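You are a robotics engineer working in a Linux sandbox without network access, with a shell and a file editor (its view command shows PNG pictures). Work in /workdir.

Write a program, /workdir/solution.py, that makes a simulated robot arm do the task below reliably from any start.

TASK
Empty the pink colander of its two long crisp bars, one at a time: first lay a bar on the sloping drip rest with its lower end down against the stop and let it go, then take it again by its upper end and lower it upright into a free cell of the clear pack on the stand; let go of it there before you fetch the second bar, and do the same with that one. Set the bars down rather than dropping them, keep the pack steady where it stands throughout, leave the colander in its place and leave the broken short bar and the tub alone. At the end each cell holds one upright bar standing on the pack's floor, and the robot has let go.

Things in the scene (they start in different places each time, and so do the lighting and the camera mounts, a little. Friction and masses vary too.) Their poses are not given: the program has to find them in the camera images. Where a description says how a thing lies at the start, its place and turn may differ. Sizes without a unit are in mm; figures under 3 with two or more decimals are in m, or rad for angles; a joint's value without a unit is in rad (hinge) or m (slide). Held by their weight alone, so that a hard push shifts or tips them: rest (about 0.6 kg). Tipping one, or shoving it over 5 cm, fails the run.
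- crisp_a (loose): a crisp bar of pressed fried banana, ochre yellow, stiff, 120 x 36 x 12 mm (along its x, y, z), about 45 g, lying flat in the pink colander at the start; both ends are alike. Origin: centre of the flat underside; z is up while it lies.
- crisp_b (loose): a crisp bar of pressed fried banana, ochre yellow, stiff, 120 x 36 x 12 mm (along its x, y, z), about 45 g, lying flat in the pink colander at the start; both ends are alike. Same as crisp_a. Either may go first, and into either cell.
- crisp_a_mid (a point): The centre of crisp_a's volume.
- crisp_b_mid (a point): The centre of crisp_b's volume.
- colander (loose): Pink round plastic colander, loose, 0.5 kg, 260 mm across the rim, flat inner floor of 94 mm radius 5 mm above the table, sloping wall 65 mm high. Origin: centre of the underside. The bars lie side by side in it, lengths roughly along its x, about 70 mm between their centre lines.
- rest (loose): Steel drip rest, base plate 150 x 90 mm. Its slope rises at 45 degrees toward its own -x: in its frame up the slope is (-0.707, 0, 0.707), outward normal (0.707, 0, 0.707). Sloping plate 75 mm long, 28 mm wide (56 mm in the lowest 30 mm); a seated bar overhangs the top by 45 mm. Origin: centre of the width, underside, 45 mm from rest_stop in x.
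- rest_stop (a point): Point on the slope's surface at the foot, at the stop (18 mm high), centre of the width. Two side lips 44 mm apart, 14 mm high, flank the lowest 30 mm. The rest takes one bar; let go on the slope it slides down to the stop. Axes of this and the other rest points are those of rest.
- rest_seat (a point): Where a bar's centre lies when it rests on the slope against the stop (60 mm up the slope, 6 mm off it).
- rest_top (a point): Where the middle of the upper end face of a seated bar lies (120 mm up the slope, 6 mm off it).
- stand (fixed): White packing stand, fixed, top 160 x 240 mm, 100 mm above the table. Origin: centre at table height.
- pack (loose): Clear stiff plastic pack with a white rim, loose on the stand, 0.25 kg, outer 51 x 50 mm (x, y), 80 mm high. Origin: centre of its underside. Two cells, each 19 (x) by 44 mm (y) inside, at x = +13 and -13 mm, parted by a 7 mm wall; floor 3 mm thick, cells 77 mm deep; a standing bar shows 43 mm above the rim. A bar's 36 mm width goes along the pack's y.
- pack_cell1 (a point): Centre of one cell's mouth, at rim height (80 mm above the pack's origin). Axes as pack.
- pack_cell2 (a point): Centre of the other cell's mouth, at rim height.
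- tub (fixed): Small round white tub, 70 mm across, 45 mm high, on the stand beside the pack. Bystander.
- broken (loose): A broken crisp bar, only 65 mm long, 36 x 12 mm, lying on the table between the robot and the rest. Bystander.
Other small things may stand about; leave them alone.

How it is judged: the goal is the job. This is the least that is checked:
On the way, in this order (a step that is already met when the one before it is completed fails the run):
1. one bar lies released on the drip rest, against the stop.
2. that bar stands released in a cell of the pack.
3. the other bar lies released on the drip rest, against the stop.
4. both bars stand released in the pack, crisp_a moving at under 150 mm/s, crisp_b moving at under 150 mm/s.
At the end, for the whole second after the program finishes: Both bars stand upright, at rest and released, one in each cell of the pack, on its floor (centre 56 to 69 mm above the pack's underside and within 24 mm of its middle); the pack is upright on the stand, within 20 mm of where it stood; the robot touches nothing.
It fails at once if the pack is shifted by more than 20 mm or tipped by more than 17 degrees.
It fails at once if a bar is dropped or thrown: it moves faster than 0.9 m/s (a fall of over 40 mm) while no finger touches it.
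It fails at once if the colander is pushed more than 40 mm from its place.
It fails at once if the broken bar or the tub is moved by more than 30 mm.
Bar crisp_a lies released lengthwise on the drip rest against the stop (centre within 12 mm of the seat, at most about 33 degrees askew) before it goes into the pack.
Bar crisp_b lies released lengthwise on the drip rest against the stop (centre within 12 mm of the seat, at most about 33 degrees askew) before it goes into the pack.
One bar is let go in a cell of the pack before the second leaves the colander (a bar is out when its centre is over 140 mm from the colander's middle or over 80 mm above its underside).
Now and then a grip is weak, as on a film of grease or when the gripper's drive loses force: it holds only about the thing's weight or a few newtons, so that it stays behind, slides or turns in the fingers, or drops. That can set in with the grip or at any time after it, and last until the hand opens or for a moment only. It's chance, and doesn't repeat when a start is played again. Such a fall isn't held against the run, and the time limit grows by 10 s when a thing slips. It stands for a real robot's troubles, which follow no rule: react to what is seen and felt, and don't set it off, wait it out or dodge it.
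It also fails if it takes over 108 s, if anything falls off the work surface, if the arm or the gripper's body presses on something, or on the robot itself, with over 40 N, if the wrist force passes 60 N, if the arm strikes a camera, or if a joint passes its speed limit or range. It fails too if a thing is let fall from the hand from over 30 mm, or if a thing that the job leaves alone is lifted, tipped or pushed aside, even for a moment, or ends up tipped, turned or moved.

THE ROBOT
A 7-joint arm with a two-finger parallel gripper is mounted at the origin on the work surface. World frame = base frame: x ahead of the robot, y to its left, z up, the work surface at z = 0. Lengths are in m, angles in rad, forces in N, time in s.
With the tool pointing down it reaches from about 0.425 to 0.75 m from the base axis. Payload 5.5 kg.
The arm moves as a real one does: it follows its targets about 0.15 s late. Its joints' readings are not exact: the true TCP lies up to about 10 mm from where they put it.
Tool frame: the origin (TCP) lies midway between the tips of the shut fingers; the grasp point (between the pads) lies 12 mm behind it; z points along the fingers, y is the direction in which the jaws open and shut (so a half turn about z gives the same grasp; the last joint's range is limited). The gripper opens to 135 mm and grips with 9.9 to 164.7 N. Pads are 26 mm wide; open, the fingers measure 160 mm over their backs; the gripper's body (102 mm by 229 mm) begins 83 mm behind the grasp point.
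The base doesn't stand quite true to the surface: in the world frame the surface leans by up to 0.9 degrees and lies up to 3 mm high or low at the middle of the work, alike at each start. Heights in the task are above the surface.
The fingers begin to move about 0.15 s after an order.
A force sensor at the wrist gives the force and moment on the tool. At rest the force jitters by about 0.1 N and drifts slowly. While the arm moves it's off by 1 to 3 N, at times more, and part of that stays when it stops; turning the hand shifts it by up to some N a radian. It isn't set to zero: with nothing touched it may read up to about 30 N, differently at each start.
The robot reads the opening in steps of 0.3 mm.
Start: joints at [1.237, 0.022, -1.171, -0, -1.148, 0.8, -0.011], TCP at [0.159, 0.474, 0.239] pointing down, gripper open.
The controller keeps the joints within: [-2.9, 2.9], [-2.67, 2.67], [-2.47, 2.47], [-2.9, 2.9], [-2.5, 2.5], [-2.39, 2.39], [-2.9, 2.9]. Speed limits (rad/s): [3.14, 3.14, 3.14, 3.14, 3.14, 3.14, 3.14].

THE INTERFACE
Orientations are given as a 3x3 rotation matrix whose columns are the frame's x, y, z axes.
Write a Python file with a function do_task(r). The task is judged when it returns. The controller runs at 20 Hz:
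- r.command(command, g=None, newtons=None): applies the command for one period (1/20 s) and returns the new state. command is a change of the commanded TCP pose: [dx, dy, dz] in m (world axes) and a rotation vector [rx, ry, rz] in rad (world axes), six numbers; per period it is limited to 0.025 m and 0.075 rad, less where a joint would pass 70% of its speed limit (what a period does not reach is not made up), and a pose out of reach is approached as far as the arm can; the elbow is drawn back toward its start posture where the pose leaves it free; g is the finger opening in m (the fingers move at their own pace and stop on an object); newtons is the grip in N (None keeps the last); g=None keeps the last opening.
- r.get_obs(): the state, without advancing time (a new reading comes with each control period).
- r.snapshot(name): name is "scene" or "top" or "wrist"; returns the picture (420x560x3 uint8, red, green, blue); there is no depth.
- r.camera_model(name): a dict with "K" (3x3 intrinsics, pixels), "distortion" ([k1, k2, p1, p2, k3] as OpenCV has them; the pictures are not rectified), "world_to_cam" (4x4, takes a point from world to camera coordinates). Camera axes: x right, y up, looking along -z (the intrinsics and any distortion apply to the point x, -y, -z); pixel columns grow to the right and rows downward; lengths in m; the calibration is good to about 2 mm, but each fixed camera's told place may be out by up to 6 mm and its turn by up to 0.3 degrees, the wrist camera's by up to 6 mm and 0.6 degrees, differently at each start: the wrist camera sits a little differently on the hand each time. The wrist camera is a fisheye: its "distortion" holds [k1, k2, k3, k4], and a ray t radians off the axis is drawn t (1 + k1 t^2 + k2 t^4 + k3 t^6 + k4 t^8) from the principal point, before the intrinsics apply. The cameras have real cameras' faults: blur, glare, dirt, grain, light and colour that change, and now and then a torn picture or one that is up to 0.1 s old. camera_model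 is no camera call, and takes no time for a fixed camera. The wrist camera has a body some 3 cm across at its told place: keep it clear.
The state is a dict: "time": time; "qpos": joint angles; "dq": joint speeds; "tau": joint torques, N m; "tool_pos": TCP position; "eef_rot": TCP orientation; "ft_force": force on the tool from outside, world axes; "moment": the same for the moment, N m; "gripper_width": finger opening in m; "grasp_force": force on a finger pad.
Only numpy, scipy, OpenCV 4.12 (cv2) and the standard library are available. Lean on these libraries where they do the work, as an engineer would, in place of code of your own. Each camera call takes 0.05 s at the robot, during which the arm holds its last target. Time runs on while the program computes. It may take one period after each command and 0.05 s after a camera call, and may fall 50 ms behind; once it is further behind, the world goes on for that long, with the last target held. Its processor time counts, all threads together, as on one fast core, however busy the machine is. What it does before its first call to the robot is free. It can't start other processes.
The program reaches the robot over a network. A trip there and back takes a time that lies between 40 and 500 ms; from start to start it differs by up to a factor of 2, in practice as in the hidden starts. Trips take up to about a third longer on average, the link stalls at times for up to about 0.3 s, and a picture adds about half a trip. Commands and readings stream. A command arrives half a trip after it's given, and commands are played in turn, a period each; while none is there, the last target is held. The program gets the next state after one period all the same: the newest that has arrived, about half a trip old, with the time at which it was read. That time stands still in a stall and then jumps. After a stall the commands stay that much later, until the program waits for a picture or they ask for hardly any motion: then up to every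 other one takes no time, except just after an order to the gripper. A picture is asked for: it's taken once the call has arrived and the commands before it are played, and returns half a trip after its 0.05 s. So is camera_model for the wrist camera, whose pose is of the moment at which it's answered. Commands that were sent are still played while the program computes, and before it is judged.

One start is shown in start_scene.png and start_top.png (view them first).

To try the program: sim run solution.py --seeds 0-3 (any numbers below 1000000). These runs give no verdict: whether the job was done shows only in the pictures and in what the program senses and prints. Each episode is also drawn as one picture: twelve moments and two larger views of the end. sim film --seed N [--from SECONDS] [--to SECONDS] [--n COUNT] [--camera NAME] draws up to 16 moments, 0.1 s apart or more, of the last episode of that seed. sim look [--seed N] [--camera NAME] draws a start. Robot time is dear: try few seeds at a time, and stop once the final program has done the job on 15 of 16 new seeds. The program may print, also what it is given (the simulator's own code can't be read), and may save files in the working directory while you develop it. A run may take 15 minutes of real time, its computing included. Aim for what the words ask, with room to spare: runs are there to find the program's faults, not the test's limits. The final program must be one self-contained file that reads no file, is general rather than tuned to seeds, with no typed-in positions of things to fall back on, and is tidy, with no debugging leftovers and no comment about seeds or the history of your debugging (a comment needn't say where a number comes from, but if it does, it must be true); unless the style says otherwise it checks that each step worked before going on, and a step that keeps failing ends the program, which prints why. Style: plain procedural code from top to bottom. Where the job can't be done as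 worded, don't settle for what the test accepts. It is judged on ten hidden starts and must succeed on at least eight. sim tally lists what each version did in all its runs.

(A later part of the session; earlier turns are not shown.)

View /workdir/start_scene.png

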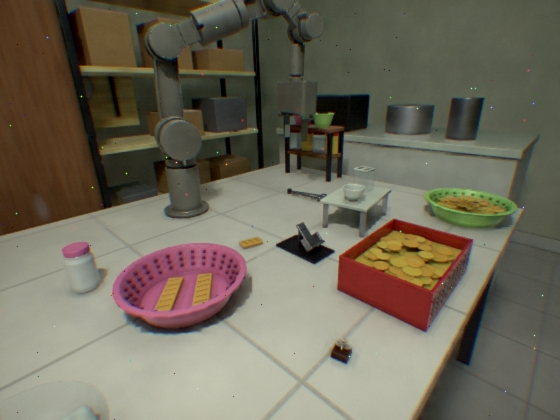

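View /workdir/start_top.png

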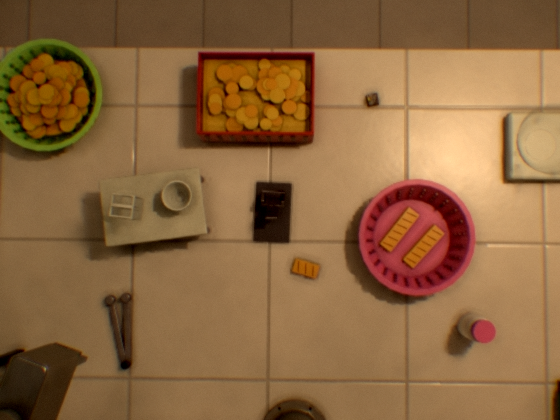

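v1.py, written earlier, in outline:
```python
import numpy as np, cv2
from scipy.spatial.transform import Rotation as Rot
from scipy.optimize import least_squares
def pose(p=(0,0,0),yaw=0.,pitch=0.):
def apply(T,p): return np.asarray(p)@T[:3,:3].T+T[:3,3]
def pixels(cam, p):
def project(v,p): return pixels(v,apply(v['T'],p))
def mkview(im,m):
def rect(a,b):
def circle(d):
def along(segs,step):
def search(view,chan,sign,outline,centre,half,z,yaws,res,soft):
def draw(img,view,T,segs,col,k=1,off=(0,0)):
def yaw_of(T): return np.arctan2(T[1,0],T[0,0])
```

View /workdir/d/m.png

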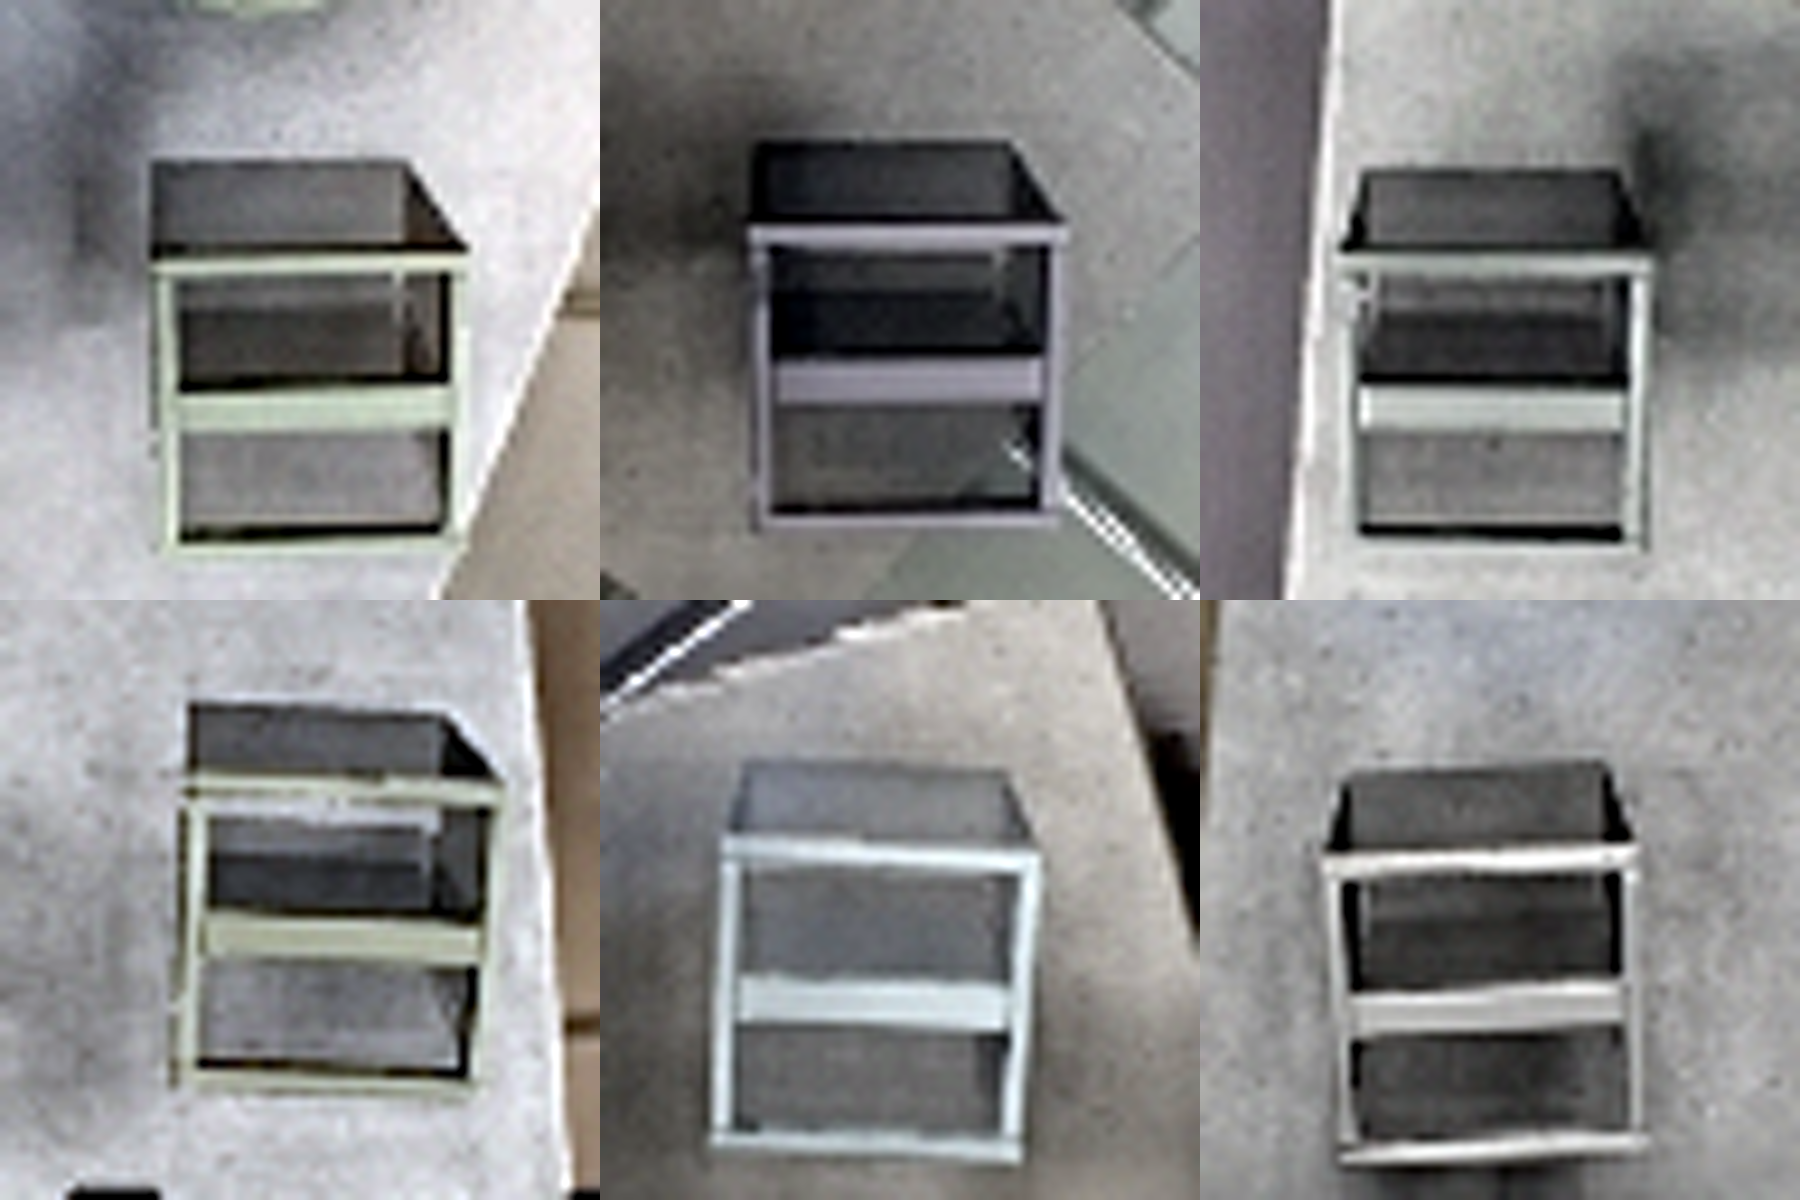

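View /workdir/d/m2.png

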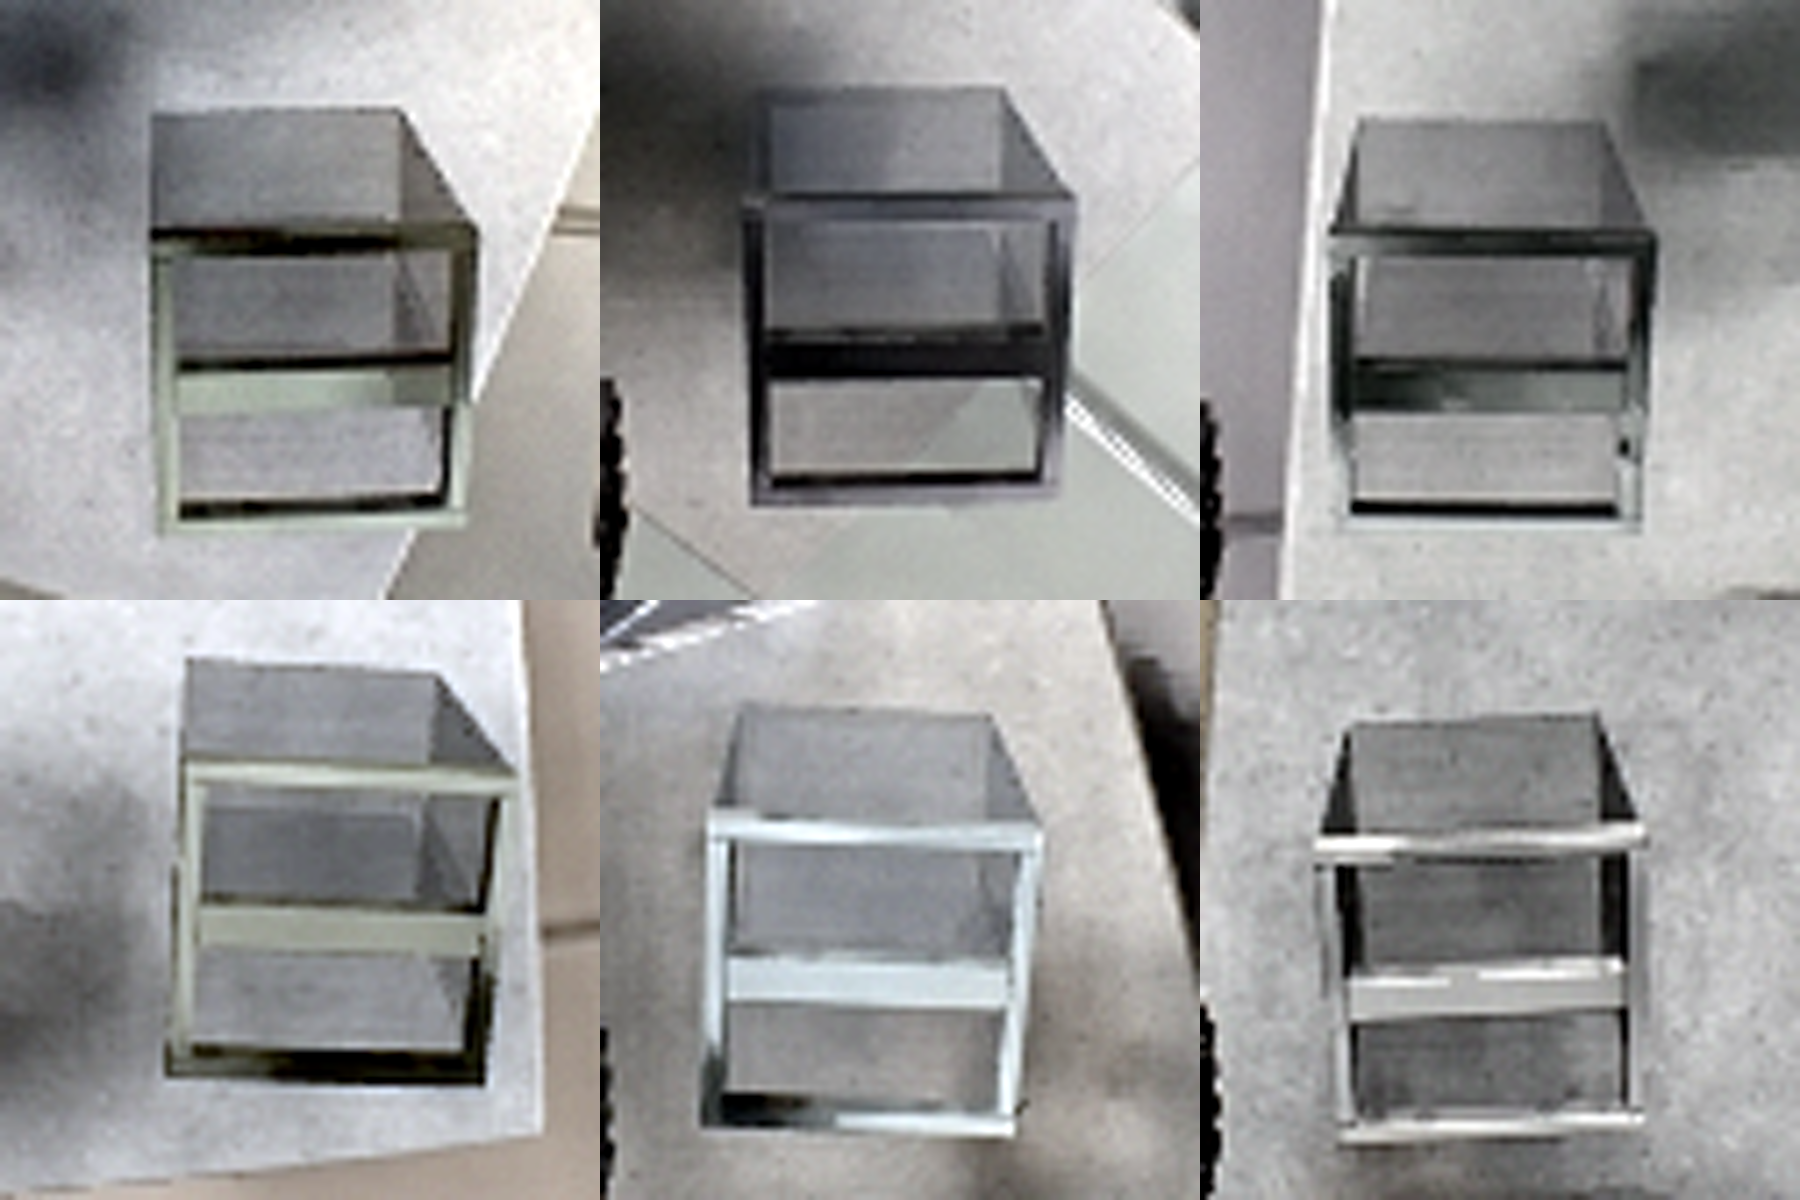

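```bash
cd /workdir; cat > t2.py <<'E'
from v1 import *
import pickle
log,shots=pickle.load(open('d/p1.pkl','rb'))
def tool(o):
    T=np.eye(4);T[:3,:3]=o['eef_rot'];T[:3,3]=o['tool_pos'];return T
def box(lo,hi):
    c=np.array([[x,y,z] for x in (lo[0],hi[0]) for y in (lo[1],hi[1]) for z in (lo[2],hi[2])])
    return [(c[i],c[i|b]) for i in range(8) for b in (1,2,4) if not i&b]
rows=[]
for tag in ['pack4','rest4']:
    s=[s for s in shots if s[0]==tag and s[1]=='wrist'][0];v=mkview(s[2],s[3]);T=tool(s[4]);w=s[4]['gripper_width'];print(w, v['T']@T)
    k=4;off=(70,230)
    im=cv2.resize(s[2][230:340,70:520,::-1],None,fx=k,fy=k,interpolation=cv2.INTER_CUBIC);rows.append(im.copy())
    for sg in (1,-1): draw(im,v,T,box((-.013,sg*w/2,-.04),(.013,sg*(w/2+.0125),0)),(0,255,0),k,off)
    draw(im,v,T,box((-.051,-.1145,-.2),(.051,.1145,-.095)),(0,0,255),k,off)
    rows.append(im)
cv2.imwrite('d/m.png',np.vstack(rows))
E
python3 t2.py
```

View /workdir/d/m.png

```text
0.134885 [[ 0.0008  1.      0.0002  0.0169]
 [ 0.9513 -0.0008  0.3084 -0.0341]
 [ 0.3084 -0.     -0.9513 -0.2157]
 [ 0.      0.      0.      1.    ]]
0.036039999999999996 [[ 0.0007  1.      0.0002  0.0168]
 [ 0.9513 -0.0008  0.3083 -0.0341]
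 [ 0.3083 -0.0001 -0.9513 -0.2157]
 [ 0.      0.      0.      1.    ]]
```

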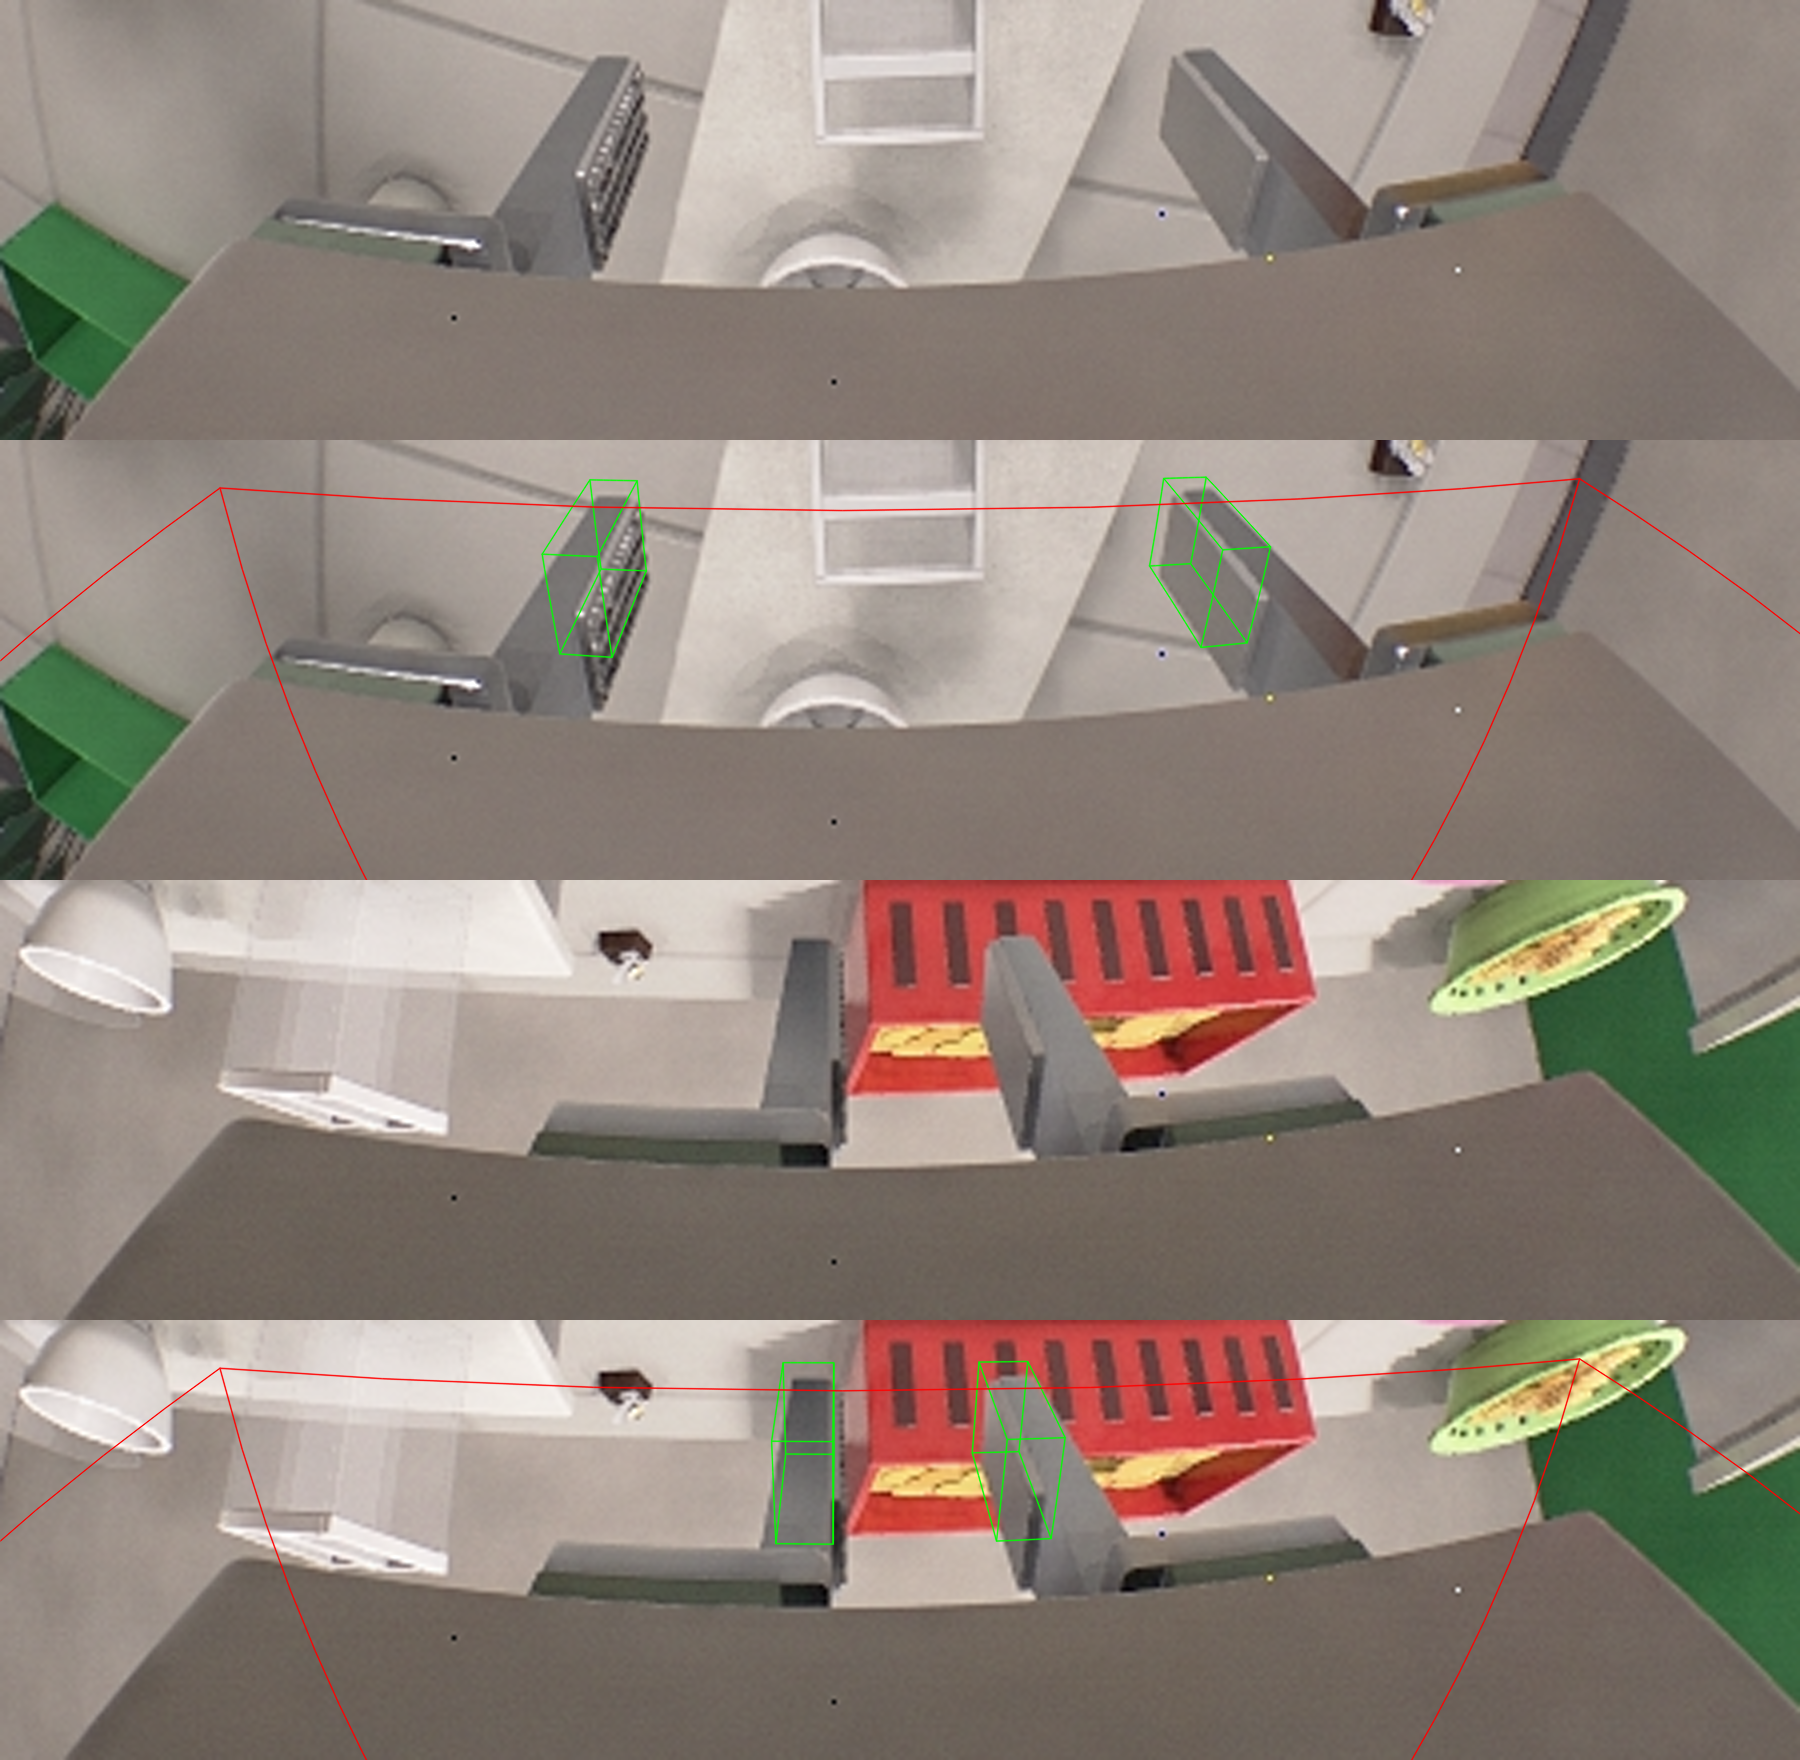

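```bash
cd /workdir; cat > v2.py <<'E'
from v1 import *
def tool(o):
    T=np.eye(4);T[:3,:3]=o['eef_rot'];T[:3,3]=o['tool_pos'];return T
def twist(d):
    T=np.eye(4);T[:3,:3]=cv2.Rodrigues(np.array(d[3:6],float))[0];T[:3,3]=d[:3];return T
AX=np.array([(0,0,1),(0,1,0),(0,-1,0),(0,0,1),(0,-1,0),(0,1,0),(0,0,1)],float)
LINK=np.array([(0,0,.2786),(0,0,0),(0,.0213,.3138),(0,0,.4246),(0,0,0),(0,-.0156,.1367),(0,0,0)])
def fk(q):
    T=np.eye(4)
    for a,l,x in zip(AX,LINK,q): T=T@twist(np.r_[l,a*x])
    return T@twist([0,0,.415,0,0,0])
def box_outline(size,eye,centre=(0,0,0)):
    h=np.array(size)/2;eye=eye-centre;segs=[]
    for k in range(3):
        a,b=(k+1)%3,(k+2)%3
        for sa in(-1,1):
            for sb in(-1,1):
                if (sa*eye[a]>h[a])!=(sb*eye[b]>h[b]):
                    p=np.zeros(3);p[a],p[b]=sa*h[a],sb*h[b];t=np.eye(3)[k]*h[k]
                    t=t*np.sign(np.cross(t,-p)@(eye-p));segs.append((p-t+centre,p+t+centre))
    return np.array(segs)
def find_edges(v,img,M,pts,dirs,sign,reach):
    uv=pixels(v,apply(M,pts));t=pixels(v,apply(M,pts+1e-4*dirs))-uv;t/=np.linalg.norm(t,axis=1)[:,None]
    n=np.c_[t[:,1],-t[:,0]]
    s=np.arange(-reach-1,reach+1.01,.5)
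    prof=sum(cv2.remap(img,(uv[:,None]+s[:,None]*n[:,None]+k*t[:,None]).astype(np.float32),None,cv2.INTER_CUBIC,borderMode=cv2.BORDER_REPLICATE) for k in(-1,0,1))/3
    g=prof[:,2:]-prof[:,:-2];s=s[1:-1]
    g=g*sign if sign else np.linalg.norm(g.reshape(len(g),len(s),-1),axis=2)
    peak=(g[:,1:-1]>=g[:,:-2])&(g[:,1:-1]>g[:,2:])
    sc=np.where(peak,g[:,1:-1],0)*np.exp(-.5*(s[1:-1]/reach)**2)
    i=sc.argmax(1)+1;r=np.arange(len(g));a,b,c=g[r,i-1],g[r,i],g[r,i+1]
    off=s[i]+.25*(a-c)/np.minimum(a-2*b+c,-1e-9)*peak[r,i-1]
    return uv+off[:,None]*n,n,np.maximum(b*peak[r,i-1],0)
def view2(s):
    v=mkview(s[2],s[3]);f=s[2].astype(np.float32)
    f=f/np.maximum(np.median(f[40:280:4,100:460:4],(0,1)),1).astype(np.float32)
    v['rgb']=f;R,G,B=cv2.split(f);v['grey']=(R+2*G+B)/4;v['gb']=G-B;v['tool']=tool(s[4]);v['w']=s[4]['gripper_width'];v['q']=s[4]['qpos'];v['tag']=s[0]
    return v
def cauchy(r): return np.sign(r)*np.sqrt(np.log1p(r*r))
E
cat > t3.py <<'E'
from v2 import *
import pickle
log,shots=pickle.load(open('d/p1.pkl','rb'))
print(np.abs(fk(log[300][0]['qpos'])-tool(log[300][0])).max())
v=view2([s for s in shots if s[0]=='pack4'][0]);E=v['T']@v['tool']
def px(x,y): return np.array([x/4+70-.375,y/4+230-.375])
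def tri(obs):
    def f(p): return np.concatenate([pixels(v,apply(E+0,np.array([p[0],sg*(p[1]+w/2)+p[3],p[2]])))-px(*uv) for sg,w,uv in obs]+[[p[3]*30]])
    s=least_squares(f,[0,0.01,-0.03,0]);return s.x*1000,s.fun
print('tip outer',tri([(-1,.135,(597,58)),(1,.135,(1213,50)),(-1,.036,(793,60)),(1,.036,(1022,55))]))
print('tip inner',tri([(-1,.135,(640,57)),(1,.135,(1175,55)),(-1,.036,(833,60)),(1,.036,(988,60))]))
print('base outer',tri([(-1,.135,(495,213)),(1,.135,(1368,210)),(-1,.036,(764,228)),(1,.036,(1130,218))]))
print('carr end',tri([(-1,.135,(280,200)),(1,.135,(1535,163)),(-1,.036,(553,225)),(1,.036,(1338,197))]))
print('pad rear tip',tri([(1,.135,(1161,130)),(1,.036,(981,135)),(-1,.135,(648,135))]))
print('pad rear base',tri([(1,.135,(1240,245)),(1,.036,(1018,265)),(-1,.135,(597,268))]))
print('pad front base',tri([(1,.135,(1266,155)),(1,.036,(1041,177)),(-1,.135,(580,175))]))
def ray(uv):
    s=least_squares(lambda p:pixels(v,apply(E,np.array([p[0],p[1],-0.11])))-uv,[0.02,0]);return s.x*1000
for p in [(240,238),(850,289),(1585,192),(70,420),(1800,400)]: print(ray(px(*p)))
for uv in [(45,400),(558,372)]: print(ray(np.array(uv)))
E
python3 t3.py
```

```text
4.1128058411561697e-05
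tip outer (array([12.4244,  9.5779, -8.448 ,  0.6242]), array([-0.6976, -0.6246, -0.7847,  0.4931,  0.6577, -0.3629,  0.6971,  0.5183,  0.0187]))
tip inner (array([ 8.6372,  1.3426, -1.1759,  1.6559]), array([-0.4728,  0.248 , -0.5223, -0.0742,  0.4405,  0.043 ,  0.4516, -0.2182,  0.0497]))
base outer (array([ 11.6645,  13.7415, -76.9144,   2.913 ]), array([-0.8985,  0.9887, -1.5163, -3.374 ,  0.6597,  1.0967,  0.8402,  0.957 ,  0.0874]))
carr end (array([ 26.1958,  42.0919, -96.9908,   1.9311]), array([ 0.5883, -1.8669,  0.6291,  1.0702, -0.1859, -0.2568, -0.1067,  1.1582,  0.0579]))
pad rear tip (array([-11.7073,   0.0104,  -4.4865,   1.6899]), array([-0.0141, -0.244 ,  0.0072,  0.32  ,  0.0021, -0.0864,  0.0507]))
pad rear base (array([ -9.8364,  -0.6445, -60.991 ,   1.5863]), array([ 0.0861,  0.7025,  0.0287,  0.5512,  0.0886, -1.2259,  0.0476]))
pad front base (array([  9.6699,   1.78  , -57.0037,   2.3008]), array([ 0.1151,  1.2251, -0.0195, -0.4411,  0.0391, -0.7085,  0.069 ]))
[  25.6276 -108.5165]
[ 27.1494 -15.3563]
[ 28.1967 112.6183]
[ -55.5119 -215.628 ]
[-162.2111  463.5435]
[-8.2378e+07 -1.0216e+08]
[-1.2415e+08  2.2191e+08]
```

```bash
cd /workdir; cat > ba1.py <<'E'
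from v2 import *
import pickle,sys
SE=[0,1,9,11,17,18,2];V={}
for s in SE:
    shots=pickle.load(open('d/q_%d.pkl'%s if s else 'd/p1.pkl','rb'))[1]
    V[s]=[view2(x) for x in shots if x[1]=='wrist']
E0=V[0][0]['T']@V[0][0]['tool']
names='ax az x1 y1 x2 y2 py pz x3 y3 x4 y4 cx cz bx bz sx sy sx2 sy2'.split()
g0=np.array([10.5,-2,10.5,9.5,11.5,13,0,-2,-11.5,0,-11,0,25,-95,27,-110,27,110,27,110])*1e-3
def model(G,w):
    ax,az,x1,y1,x2,y2,py,pz,x3,y3,x4,y4,cx,cz,bx,bz,sx,sy,sx2,sy2=G;g=w/2;S=[];
    for m in(1,-1):
        L=[([ax,g+.003,az],[ax,g+.008,az],4),([x1,g+y1,-.006],[x2,g+y2,-.062],14),([cx,g+.018,cz],[cx,g+.036,cz],5),([bx,0.002,bz],[bx,.1,bz],14),([sx,sy,-.122],[sx2,sy2,-.17],10)]
        if w>.08 or (m==1 and w>.03): L+=[([.007,g+py,pz],[-.009,g+py,pz],5),([x3,g+y3,-.006],[x4,g+y4,-.048],8)]
        for a,b,n in L:
            a=np.array(a)*[1,m,1];b=np.array(b)*[1,m,1];S.append((np.linspace(a,b,n),np.tile((b-a)/np.linalg.norm(b-a),(n,1))))
    return np.vstack([s[0] for s in S]),np.vstack([s[1] for s in S])
def coarse(vs,G):
    grid=np.stack(np.meshgrid(*[np.arange(-.008,.0081,.001)]*3),-1).reshape(-1,3);tot=0
    for v in vs:
        p,d=model(G,v['w']);uv=pixels(v,apply(E0,p));t=pixels(v,apply(E0,p+1e-4*d))-uv;t/=np.linalg.norm(t,axis=1)[:,None]
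        b=cv2.GaussianBlur(v['grey'],(0,0),1.2);g=(cv2.Sobel(b,-1,1,0)+1j*cv2.Sobel(b,-1,0,1))/8;g/=np.hypot(abs(g),.03);g=g*g
        u=np.rint(pixels(v,apply(E0,p+grid[:,None]))).astype(int)
        tot=tot+(-(g[u[...,1].clip(0,419),u[...,0].clip(0,559)]*np.conj((t@[1,1j])**2)).real).mean(1)
    return grid[tot.argmax()],tot.max()/len(vs)
if __name__=='__main__':
  G=g0.copy();H={}
  for s in SE:
    c,sc=coarse(V[s],G);print(s,c,sc);H[s]=np.r_[c,0,0,0]
  for reach in(5,3,2,1.5,1.5):
    M={s:[find_edges(v,v['rgb'],E0@twist(H[s]),*model(G,v['w']),0,reach) for v in V[s]] for s in SE}
    def f(x):
        G=x[:20];r=[(G-g0)/.02,[(G[7]+.0005)/.0003]];mod={}
        for i,s in enumerate(SE):
            h=x[20+6*i:26+6*i];E=E0@twist(h);dc=inv(E0@inv(np.eye(4)))@np.eye(4)
            D=E0@inv(E);r+=[D[:3,3]/.003,Rot.from_matrix(D[:3,:3]).as_rotvec()/.004]
            for v,(uv,n,w) in zip(V[s],M[s]):
                k=round(v['w'],4)
                if k not in mod: mod[k]=model(G,k)[0]
                r.append(cauchy(((pixels(v,apply(E,mod[k]))-uv)*n).sum(1)/.3)*w/(w+.05)*.3)
        return np.concatenate(r)
    sol=least_squares(f,np.r_[G,np.concatenate([H[s] for s in SE])],x_scale=1e-3,max_nfev=15)
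    G=sol.x[:20];H={s:sol.x[20+6*i:26+6*i] for i,s in enumerate(SE)};print(sol.cost,dict(zip(names,np.round(G*1e3,1).tolist())))
  print(np.sqrt(np.diag(inv(sol.jac.T@sol.jac)))[:26]*1e3)
  rows=[]
  for s in SE:
    D=E0@inv(E0@twist(H[s]));print(s,H[s]*1e3,D[:3,3]*1e3,np.degrees(Rot.from_matrix(D[:3,:3]).as_rotvec()))
    v=V[s][1];k=3;im=cv2.resize(np.clip(v['rgb'][230:370,:,::-1]*160,0,255).astype(np.uint8),None,fx=k,fy=k,interpolation=cv2.INTER_CUBIC)
    for u in (pixels(v,apply(E0@twist(H[s]),model(G,v['w'])[0]))-[0,230]+.5)*k-.5: cv2.circle(im,tuple(np.rint(u).astype(int)),1,(0,255,0),-1)
    rows.append(im)
  cv2.imwrite('d/m.png',np.vstack(rows[:4]));pickle.dump((G,H),open('d/ba1.pkl','wb'))
E
time python3 ba1.py
```

View /workdir/d/m.png

```text
0 [0.    0.002 0.   ] 0.5898545003034928
1 [ 0.001 -0.004  0.001] 0.6056664601203432
9 [ 0.004  0.003 -0.001] 0.6143022683587758
11 [-0.001  0.002  0.003] 0.5948935444920477
17 [ 0.007 -0.001 -0.002] 0.6077072872845121
18 [ 0.001  0.001 -0.004] 0.5247818751668347
2 [-0.001  0.001  0.002] 0.6138757437686199
185.97182949216253 {'ax': 9.7, 'az': 2.6, 'x1': 11.5, 'y1': 12.1, 'x2': 11.4, 'y2': 14.4, 'py': 0.6, 'pz': -0.6, 'x3': -13.6, 'y3': 0.5, 'x4': -13.9, 'y4': 0.3, 'cx': 28.2, 'cz': -95.0, 'bx': 34.4, 'bz': -115.6, 'sx': 30.6, 'sy': 107.9, 'sx2': 30.6, 'sy2': 107.9}
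144.39178874554057 {'ax': 10.5, 'az': 0.5, 'x1': 11.4, 'y1': 12.1, 'x2': 11.3, 'y2': 14.3, 'py': 0.6, 'pz': -0.6, 'x3': -13.8, 'y3': 0.3, 'x4': -13.9, 'y4': 0.4, 'cx': 28.3, 'cz': -95.3, 'bx': 35.2, 'bz': -116.5, 'sx': 30.6, 'sy': 107.8, 'sx2': 30.8, 'sy2': 107.7}
134.05123173311213 {'ax': 10.2, 'az': 1.2, 'x1': 11.4, 'y1': 12.1, 'x2': 11.3, 'y2': 14.3, 'py': 0.6, 'pz': -0.6, 'x3': -13.9, 'y3': 0.4, 'x4': -13.9, 'y4': 0.3, 'cx': 28.2, 'cz': -95.2, 'bx': 35.0, 'bz': -116.4, 'sx': 30.6, 'sy': 107.8, 'sx2': 30.7, 'sy2': 107.7}
127.37221219175379 {'ax': 10.3, 'az': 1.0, 'x1': 11.4, 'y1': 12.1, 'x2': 11.3, 'y2': 14.3, 'py': 0.6, 'pz': -0.6, 'x3': -13.9, 'y3': 0.4, 'x4': -13.9, 'y4': 0.3, 'cx': 28.2, 'cz': -95.2, 'bx': 35.0, 'bz': -116.4, 'sx': 30.7, 'sy': 107.8, 'sx2': 30.8, 'sy2': 107.6}
126.86001837759272 {'ax': 10.3, 'az': 1.1, 'x1': 11.4, 'y1': 12.1, 'x2': 11.3, 'y2': 14.3, 'py': 0.6, 'pz': -0.6, 'x3': -13.9, 'y3': 0.4, 'x4': -13.9, 'y4': 0.3, 'cx': 28.2, 'cz': -95.2, 'bx': 35.0, 'bz': -116.4, 'sx': 30.7, 'sy': 107.8, 'sx2': 30.8, 'sy2': 107.7}
[4.5533 9.752  1.1734 0.1495 1.151  0.1362 0.2233 0.2934 1.3192 0.3578 1.2791 0.3331 4.8707 6.6594 5.0663 6.0312 1.1957 0.6147 1.1937 0.6395 1.1586 0.0719
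 0.6992 1.6101 1.698  1.4147]
0 [-1.3123  1.7867 -1.5834  8.1255 -4.3822 -3.7871] [-2.9785  0.9159 -1.0728] [ 0.2508 -0.3762 -0.35  ]
1 [-0.3826 -3.8167 -0.7608  3.9102 -1.1333 -2.762 ] [ 3.3324  0.4032 -0.6049] [ 0.0648 -0.1644 -0.2196]
9 [ 2.543   2.8583 -1.3768 -0.4689  6.1621 -0.821 ] [-2.6888 -0.664  -2.2817] [-0.353   0.0403 -0.0364]
11 [-2.8788  2.5089  1.4962 -5.6193 -4.8298  1.1158] [-1.5166  1.1717  2.5785] [0.277  0.2863 0.1601]
17 [ 5.6155 -0.4902 -3.6107 -3.502   1.3716  5.2272] [ 0.6678 -4.0389 -5.1793] [-0.0785  0.0986  0.3468]
18 [-1.3188  1.1443 -3.8758 -0.4952  0.5278  3.8064] [-1.4297  2.4942 -3.3123] [-0.0303 -0.0402  0.2162]
2 [-2.4848  1.3857  0.7758 -3.8171  0.7448  3.6375] [-1.0067  2.2032  1.5226] [-0.0426  0.1438  0.2657]

real	0m15.870s
user	0m33.103s
sys	0m0.745s
```

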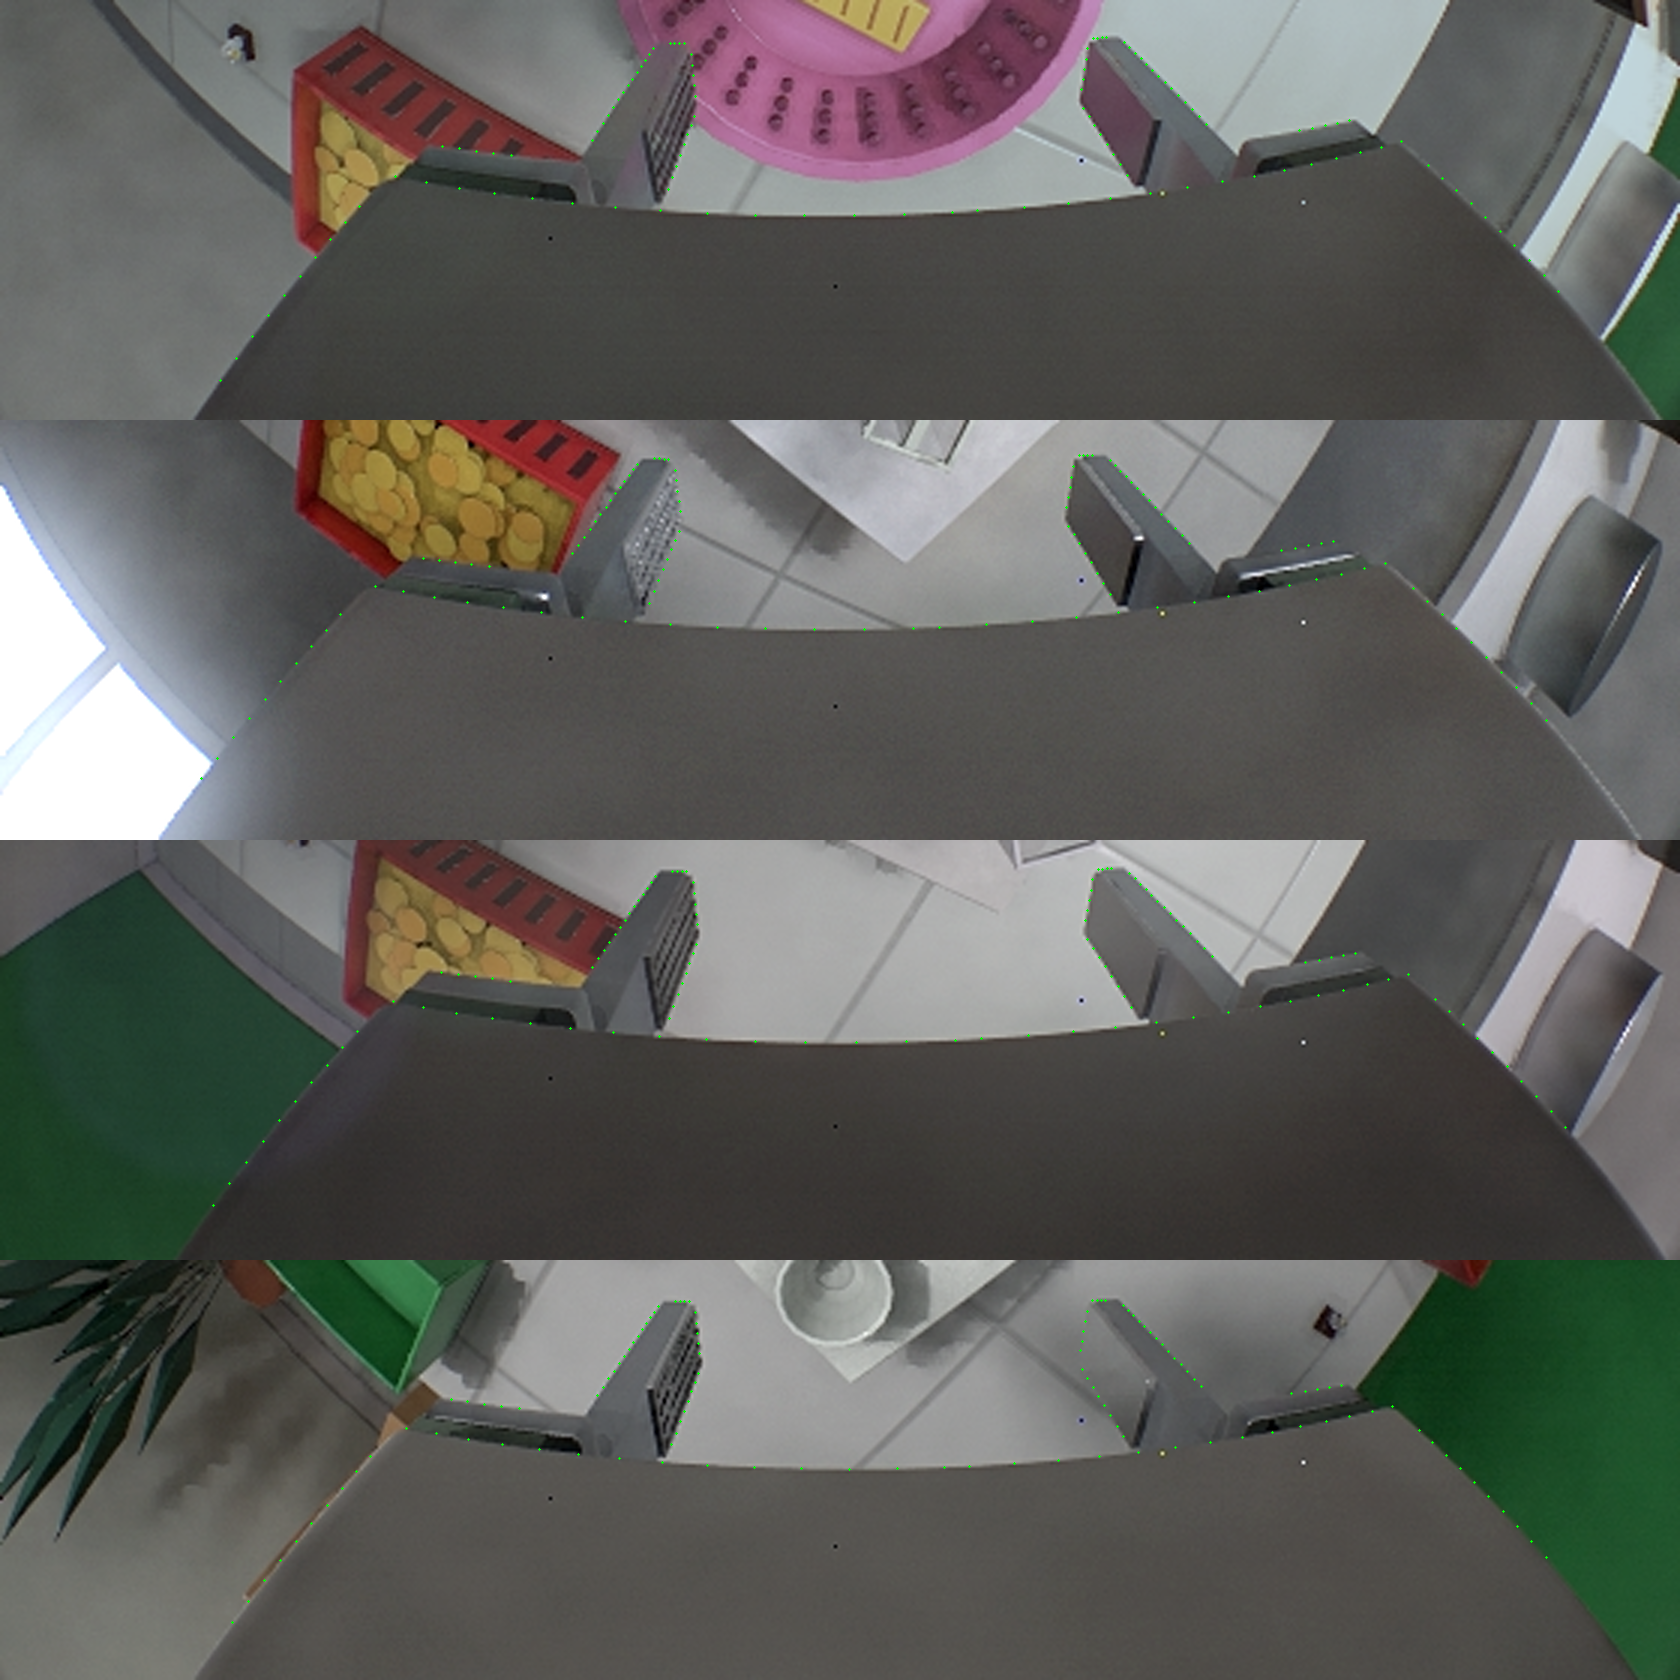

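```bash
cd /workdir; cat > ba2.py <<'E'
from ba1 import *
G,H=pickle.load(open('d/ba1.pkl','rb'))
SH=twist([-.00125,0,0,0,0,0])   # true tool -> ba1 tool
def hand_hidden(v,E,p):  # p in tool frame
    eye=inv(E)[:3,3];g=v['w']/2;hid=np.zeros(len(p),bool)
    for lo,hi in [((-.06,-.115,-.25),(.036,.115,-.107)),((-.016,g-.003,-.1),(.016,g+.018,.003)),((-.016,-g-.018,-.1),(.016,-g+.003,.003)),((-.03,g,-.11),(.03,g+.05,-.09)),((-.03,-g-.05,-.11),(.03,-g,-.09))]:
        d=p-eye;t1=(np.array(lo)-eye)/d;t2=(np.array(hi)-eye)/d
        a=np.minimum(t1,t2).max(1);b=np.maximum(t1,t2).min(1);hid|=(a<b)&(a<1)&(b>0)
    return hid
def rim(eye):
    segs=[]
    for a,b in PACK_OUT:
        a=np.r_[a,0];b=np.r_[b,0];out=np.cross(b-a,[0,0,1]);dz=-.0015 if out@(eye-a)>0 else 0
        e=(b-a)/np.linalg.norm(b-a)*.002
        segs.append((a+e+[0,0,dz],b-e+[0,0,dz]))
    return np.array(segs)
TH=.006
def shape(k,eye):
    if k=='rest': return along(box_outline((.15,.09,TH),eye,(0,0,TH/2)),.006),'grey',-1
    if k[:3]=='bar': return along(box_outline((.12,.036,.012),eye),.005),'gb',1
    if k=='broken': return along(box_outline((.065,.036,.012),eye),.005),'gb',1
    if k=='pack': return along(rim(eye),.004),'rgb',0
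    if k=='stand': return along(box_outline((.16,.24,.0001),eye),.015),'rgb',0
Z=dict(rest=0,bar1=.011,bar2=.011,broken=.006,pack=.18,stand=.1)
half=np.radians(np.arange(-90,90,2))
OUT={}
for s in SE:
    E=E0@twist(H[s])@SH;vs=[v for v in V[s] if v['tag']!='start']
    for v in vs: v['T']=E@inv(v['tool'])
    D={v['tag']:v for v in vs}
    vr=D.get('rest_hi',D.get('rest'));vb=D.get('bar',D.get('col2'));vp=D.get('pack_hi',D.get('pack'))
    O={}
    O['rest']=search(vr,'light',-1,rect(.15,.09),vr['tool'][:2,3],(.05,.05),.006,half,.002,.1)[1]
    O['bar1']=search(vb,'yellow',1,rect(.12,.036),vb['tool'][:2,3],(.04,.04),.017,half,.002,.03)[1]
    O['pack']=search(vp,'light',1,PACK_OUT,vp['tool'][:2,3],(.03,.03),.18,half,.001,.02)[1]
    sc,O['stand']=search(vp,'light',0,rect(.16,.24),O['pack'][:2,3],(.09,.09),.1,half,.002,.01)
    sc2,O['broken']=search(vr,'yellow',1,rect(.065,.036),O['rest'][:2,3]-[.1,0],(.12,.13),.012,half,.002,.03)
    if sc<.5: del O['stand']
    for k in O: O[k][2,3]=Z[k]
    K=list(O);x=np.zeros(7+3+3*len(K)+6)
    def unpack(x):
        W=twist([0,0,x[9],0,0,0])@twist([.55,0,0,x[7],x[8],0])@twist([-.55,0,0,0,0,0])
        return [fk(v['q']+x[:7]) for v in vs],{k:W@O[k]@twist([x[10+3*i],x[11+3*i],0,0,0,x[12+3*i]]) for i,k in enumerate(K)},E@twist(x[-6:])
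    for reach in(6,4,2.5,1.5,1.5):
        Ts,Os,Ee=unpack(x);ms=[]
        for j,v in enumerate(vs):
            for k in K:
                M=Ee@inv(Ts[j])@Os[k];c=M[:3,3]
                if np.linalg.norm(c)>.62 or -c[2]/np.linalg.norm(c)<.6 or(k=='pack' and reach>3): continue
                (p,d),ch,sg=shape(k,inv(M)[:3,3]);ok=~hand_hidden(v,Ee,apply(inv(Ts[j])@Os[k],p))
                if ok.sum()<10: continue
                ms.append((j,k,p[ok])+find_edges(v,v[ch],M,p[ok],d[ok],sg,reach))
        def res(x):
            Ts,Os,Ee=unpack(x);return [((pixels(vs[j],apply(Ee@inv(Ts[j])@Os[k],p))-uv)*n).sum(1) for j,k,p,uv,n,w in ms]
        def f(x): return np.concatenate([cauchy(r/.4)*m[5]/(m[5]+.02)*.4 for r,m in zip(res(x),ms)]+[x[:7]/.005,x[7:9]/.01,[x[9]/.003],x[-6:-3]/.0007,x[-3:]/.003])
        sol=least_squares(f,x,x_scale=1e-3,max_nfev=12);x=sol.x
    print('seed',s,K,'dq',x[:7]*1e3,'plane',x[7:10]*1e3,'he',x[-6:]*1e3)
    print('   sd',np.sqrt(np.diag(inv(sol.jac.T@sol.jac)))[:10]*1e3)
    Ts,Os,Ee=unpack(x)
    for j,v in enumerate(vs): 
        print('  ',v['tag'],(Ts[j][:3,3]-v['tool'][:3,3])*1e3,' '.join('%s %.2f/%.2f'%(m[1],np.median(r),np.median(abs(r))) for r,m in zip(res(x),ms) if m[0]==j))
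        v['T']=Ee@inv(Ts[j])
    OUT[s]=(vs,Os,Ee)
pickle.dump(OUT,open('d/ba2.pkl','wb'))
E
time python3 ba2.py
```

```text
seed 0 ['rest', 'bar1', 'pack', 'stand', 'broken'] dq [ 0.0087  0.4486 -6.3928  2.1051 -6.4757 -1.3533  4.9641] plane [ -5.6461 -19.0139  -0.4175] he [-0.3084  0.2295  0.7998  1.7001  0.0773 -1.7875]
Traceback (most recent call last):
  File "/workdir/ba2.py", line 58, in <module>
    print('   sd',np.sqrt(np.diag(inv(sol.jac.T@sol.jac)))[:10]*1e3)
                                  ~~~^^^^^^^^^^^^^^^^^^^
numpy.linalg.LinAlgError: Singular matrix

real	0m5.630s
user	0m16.945s
sys	0m0.427s
```

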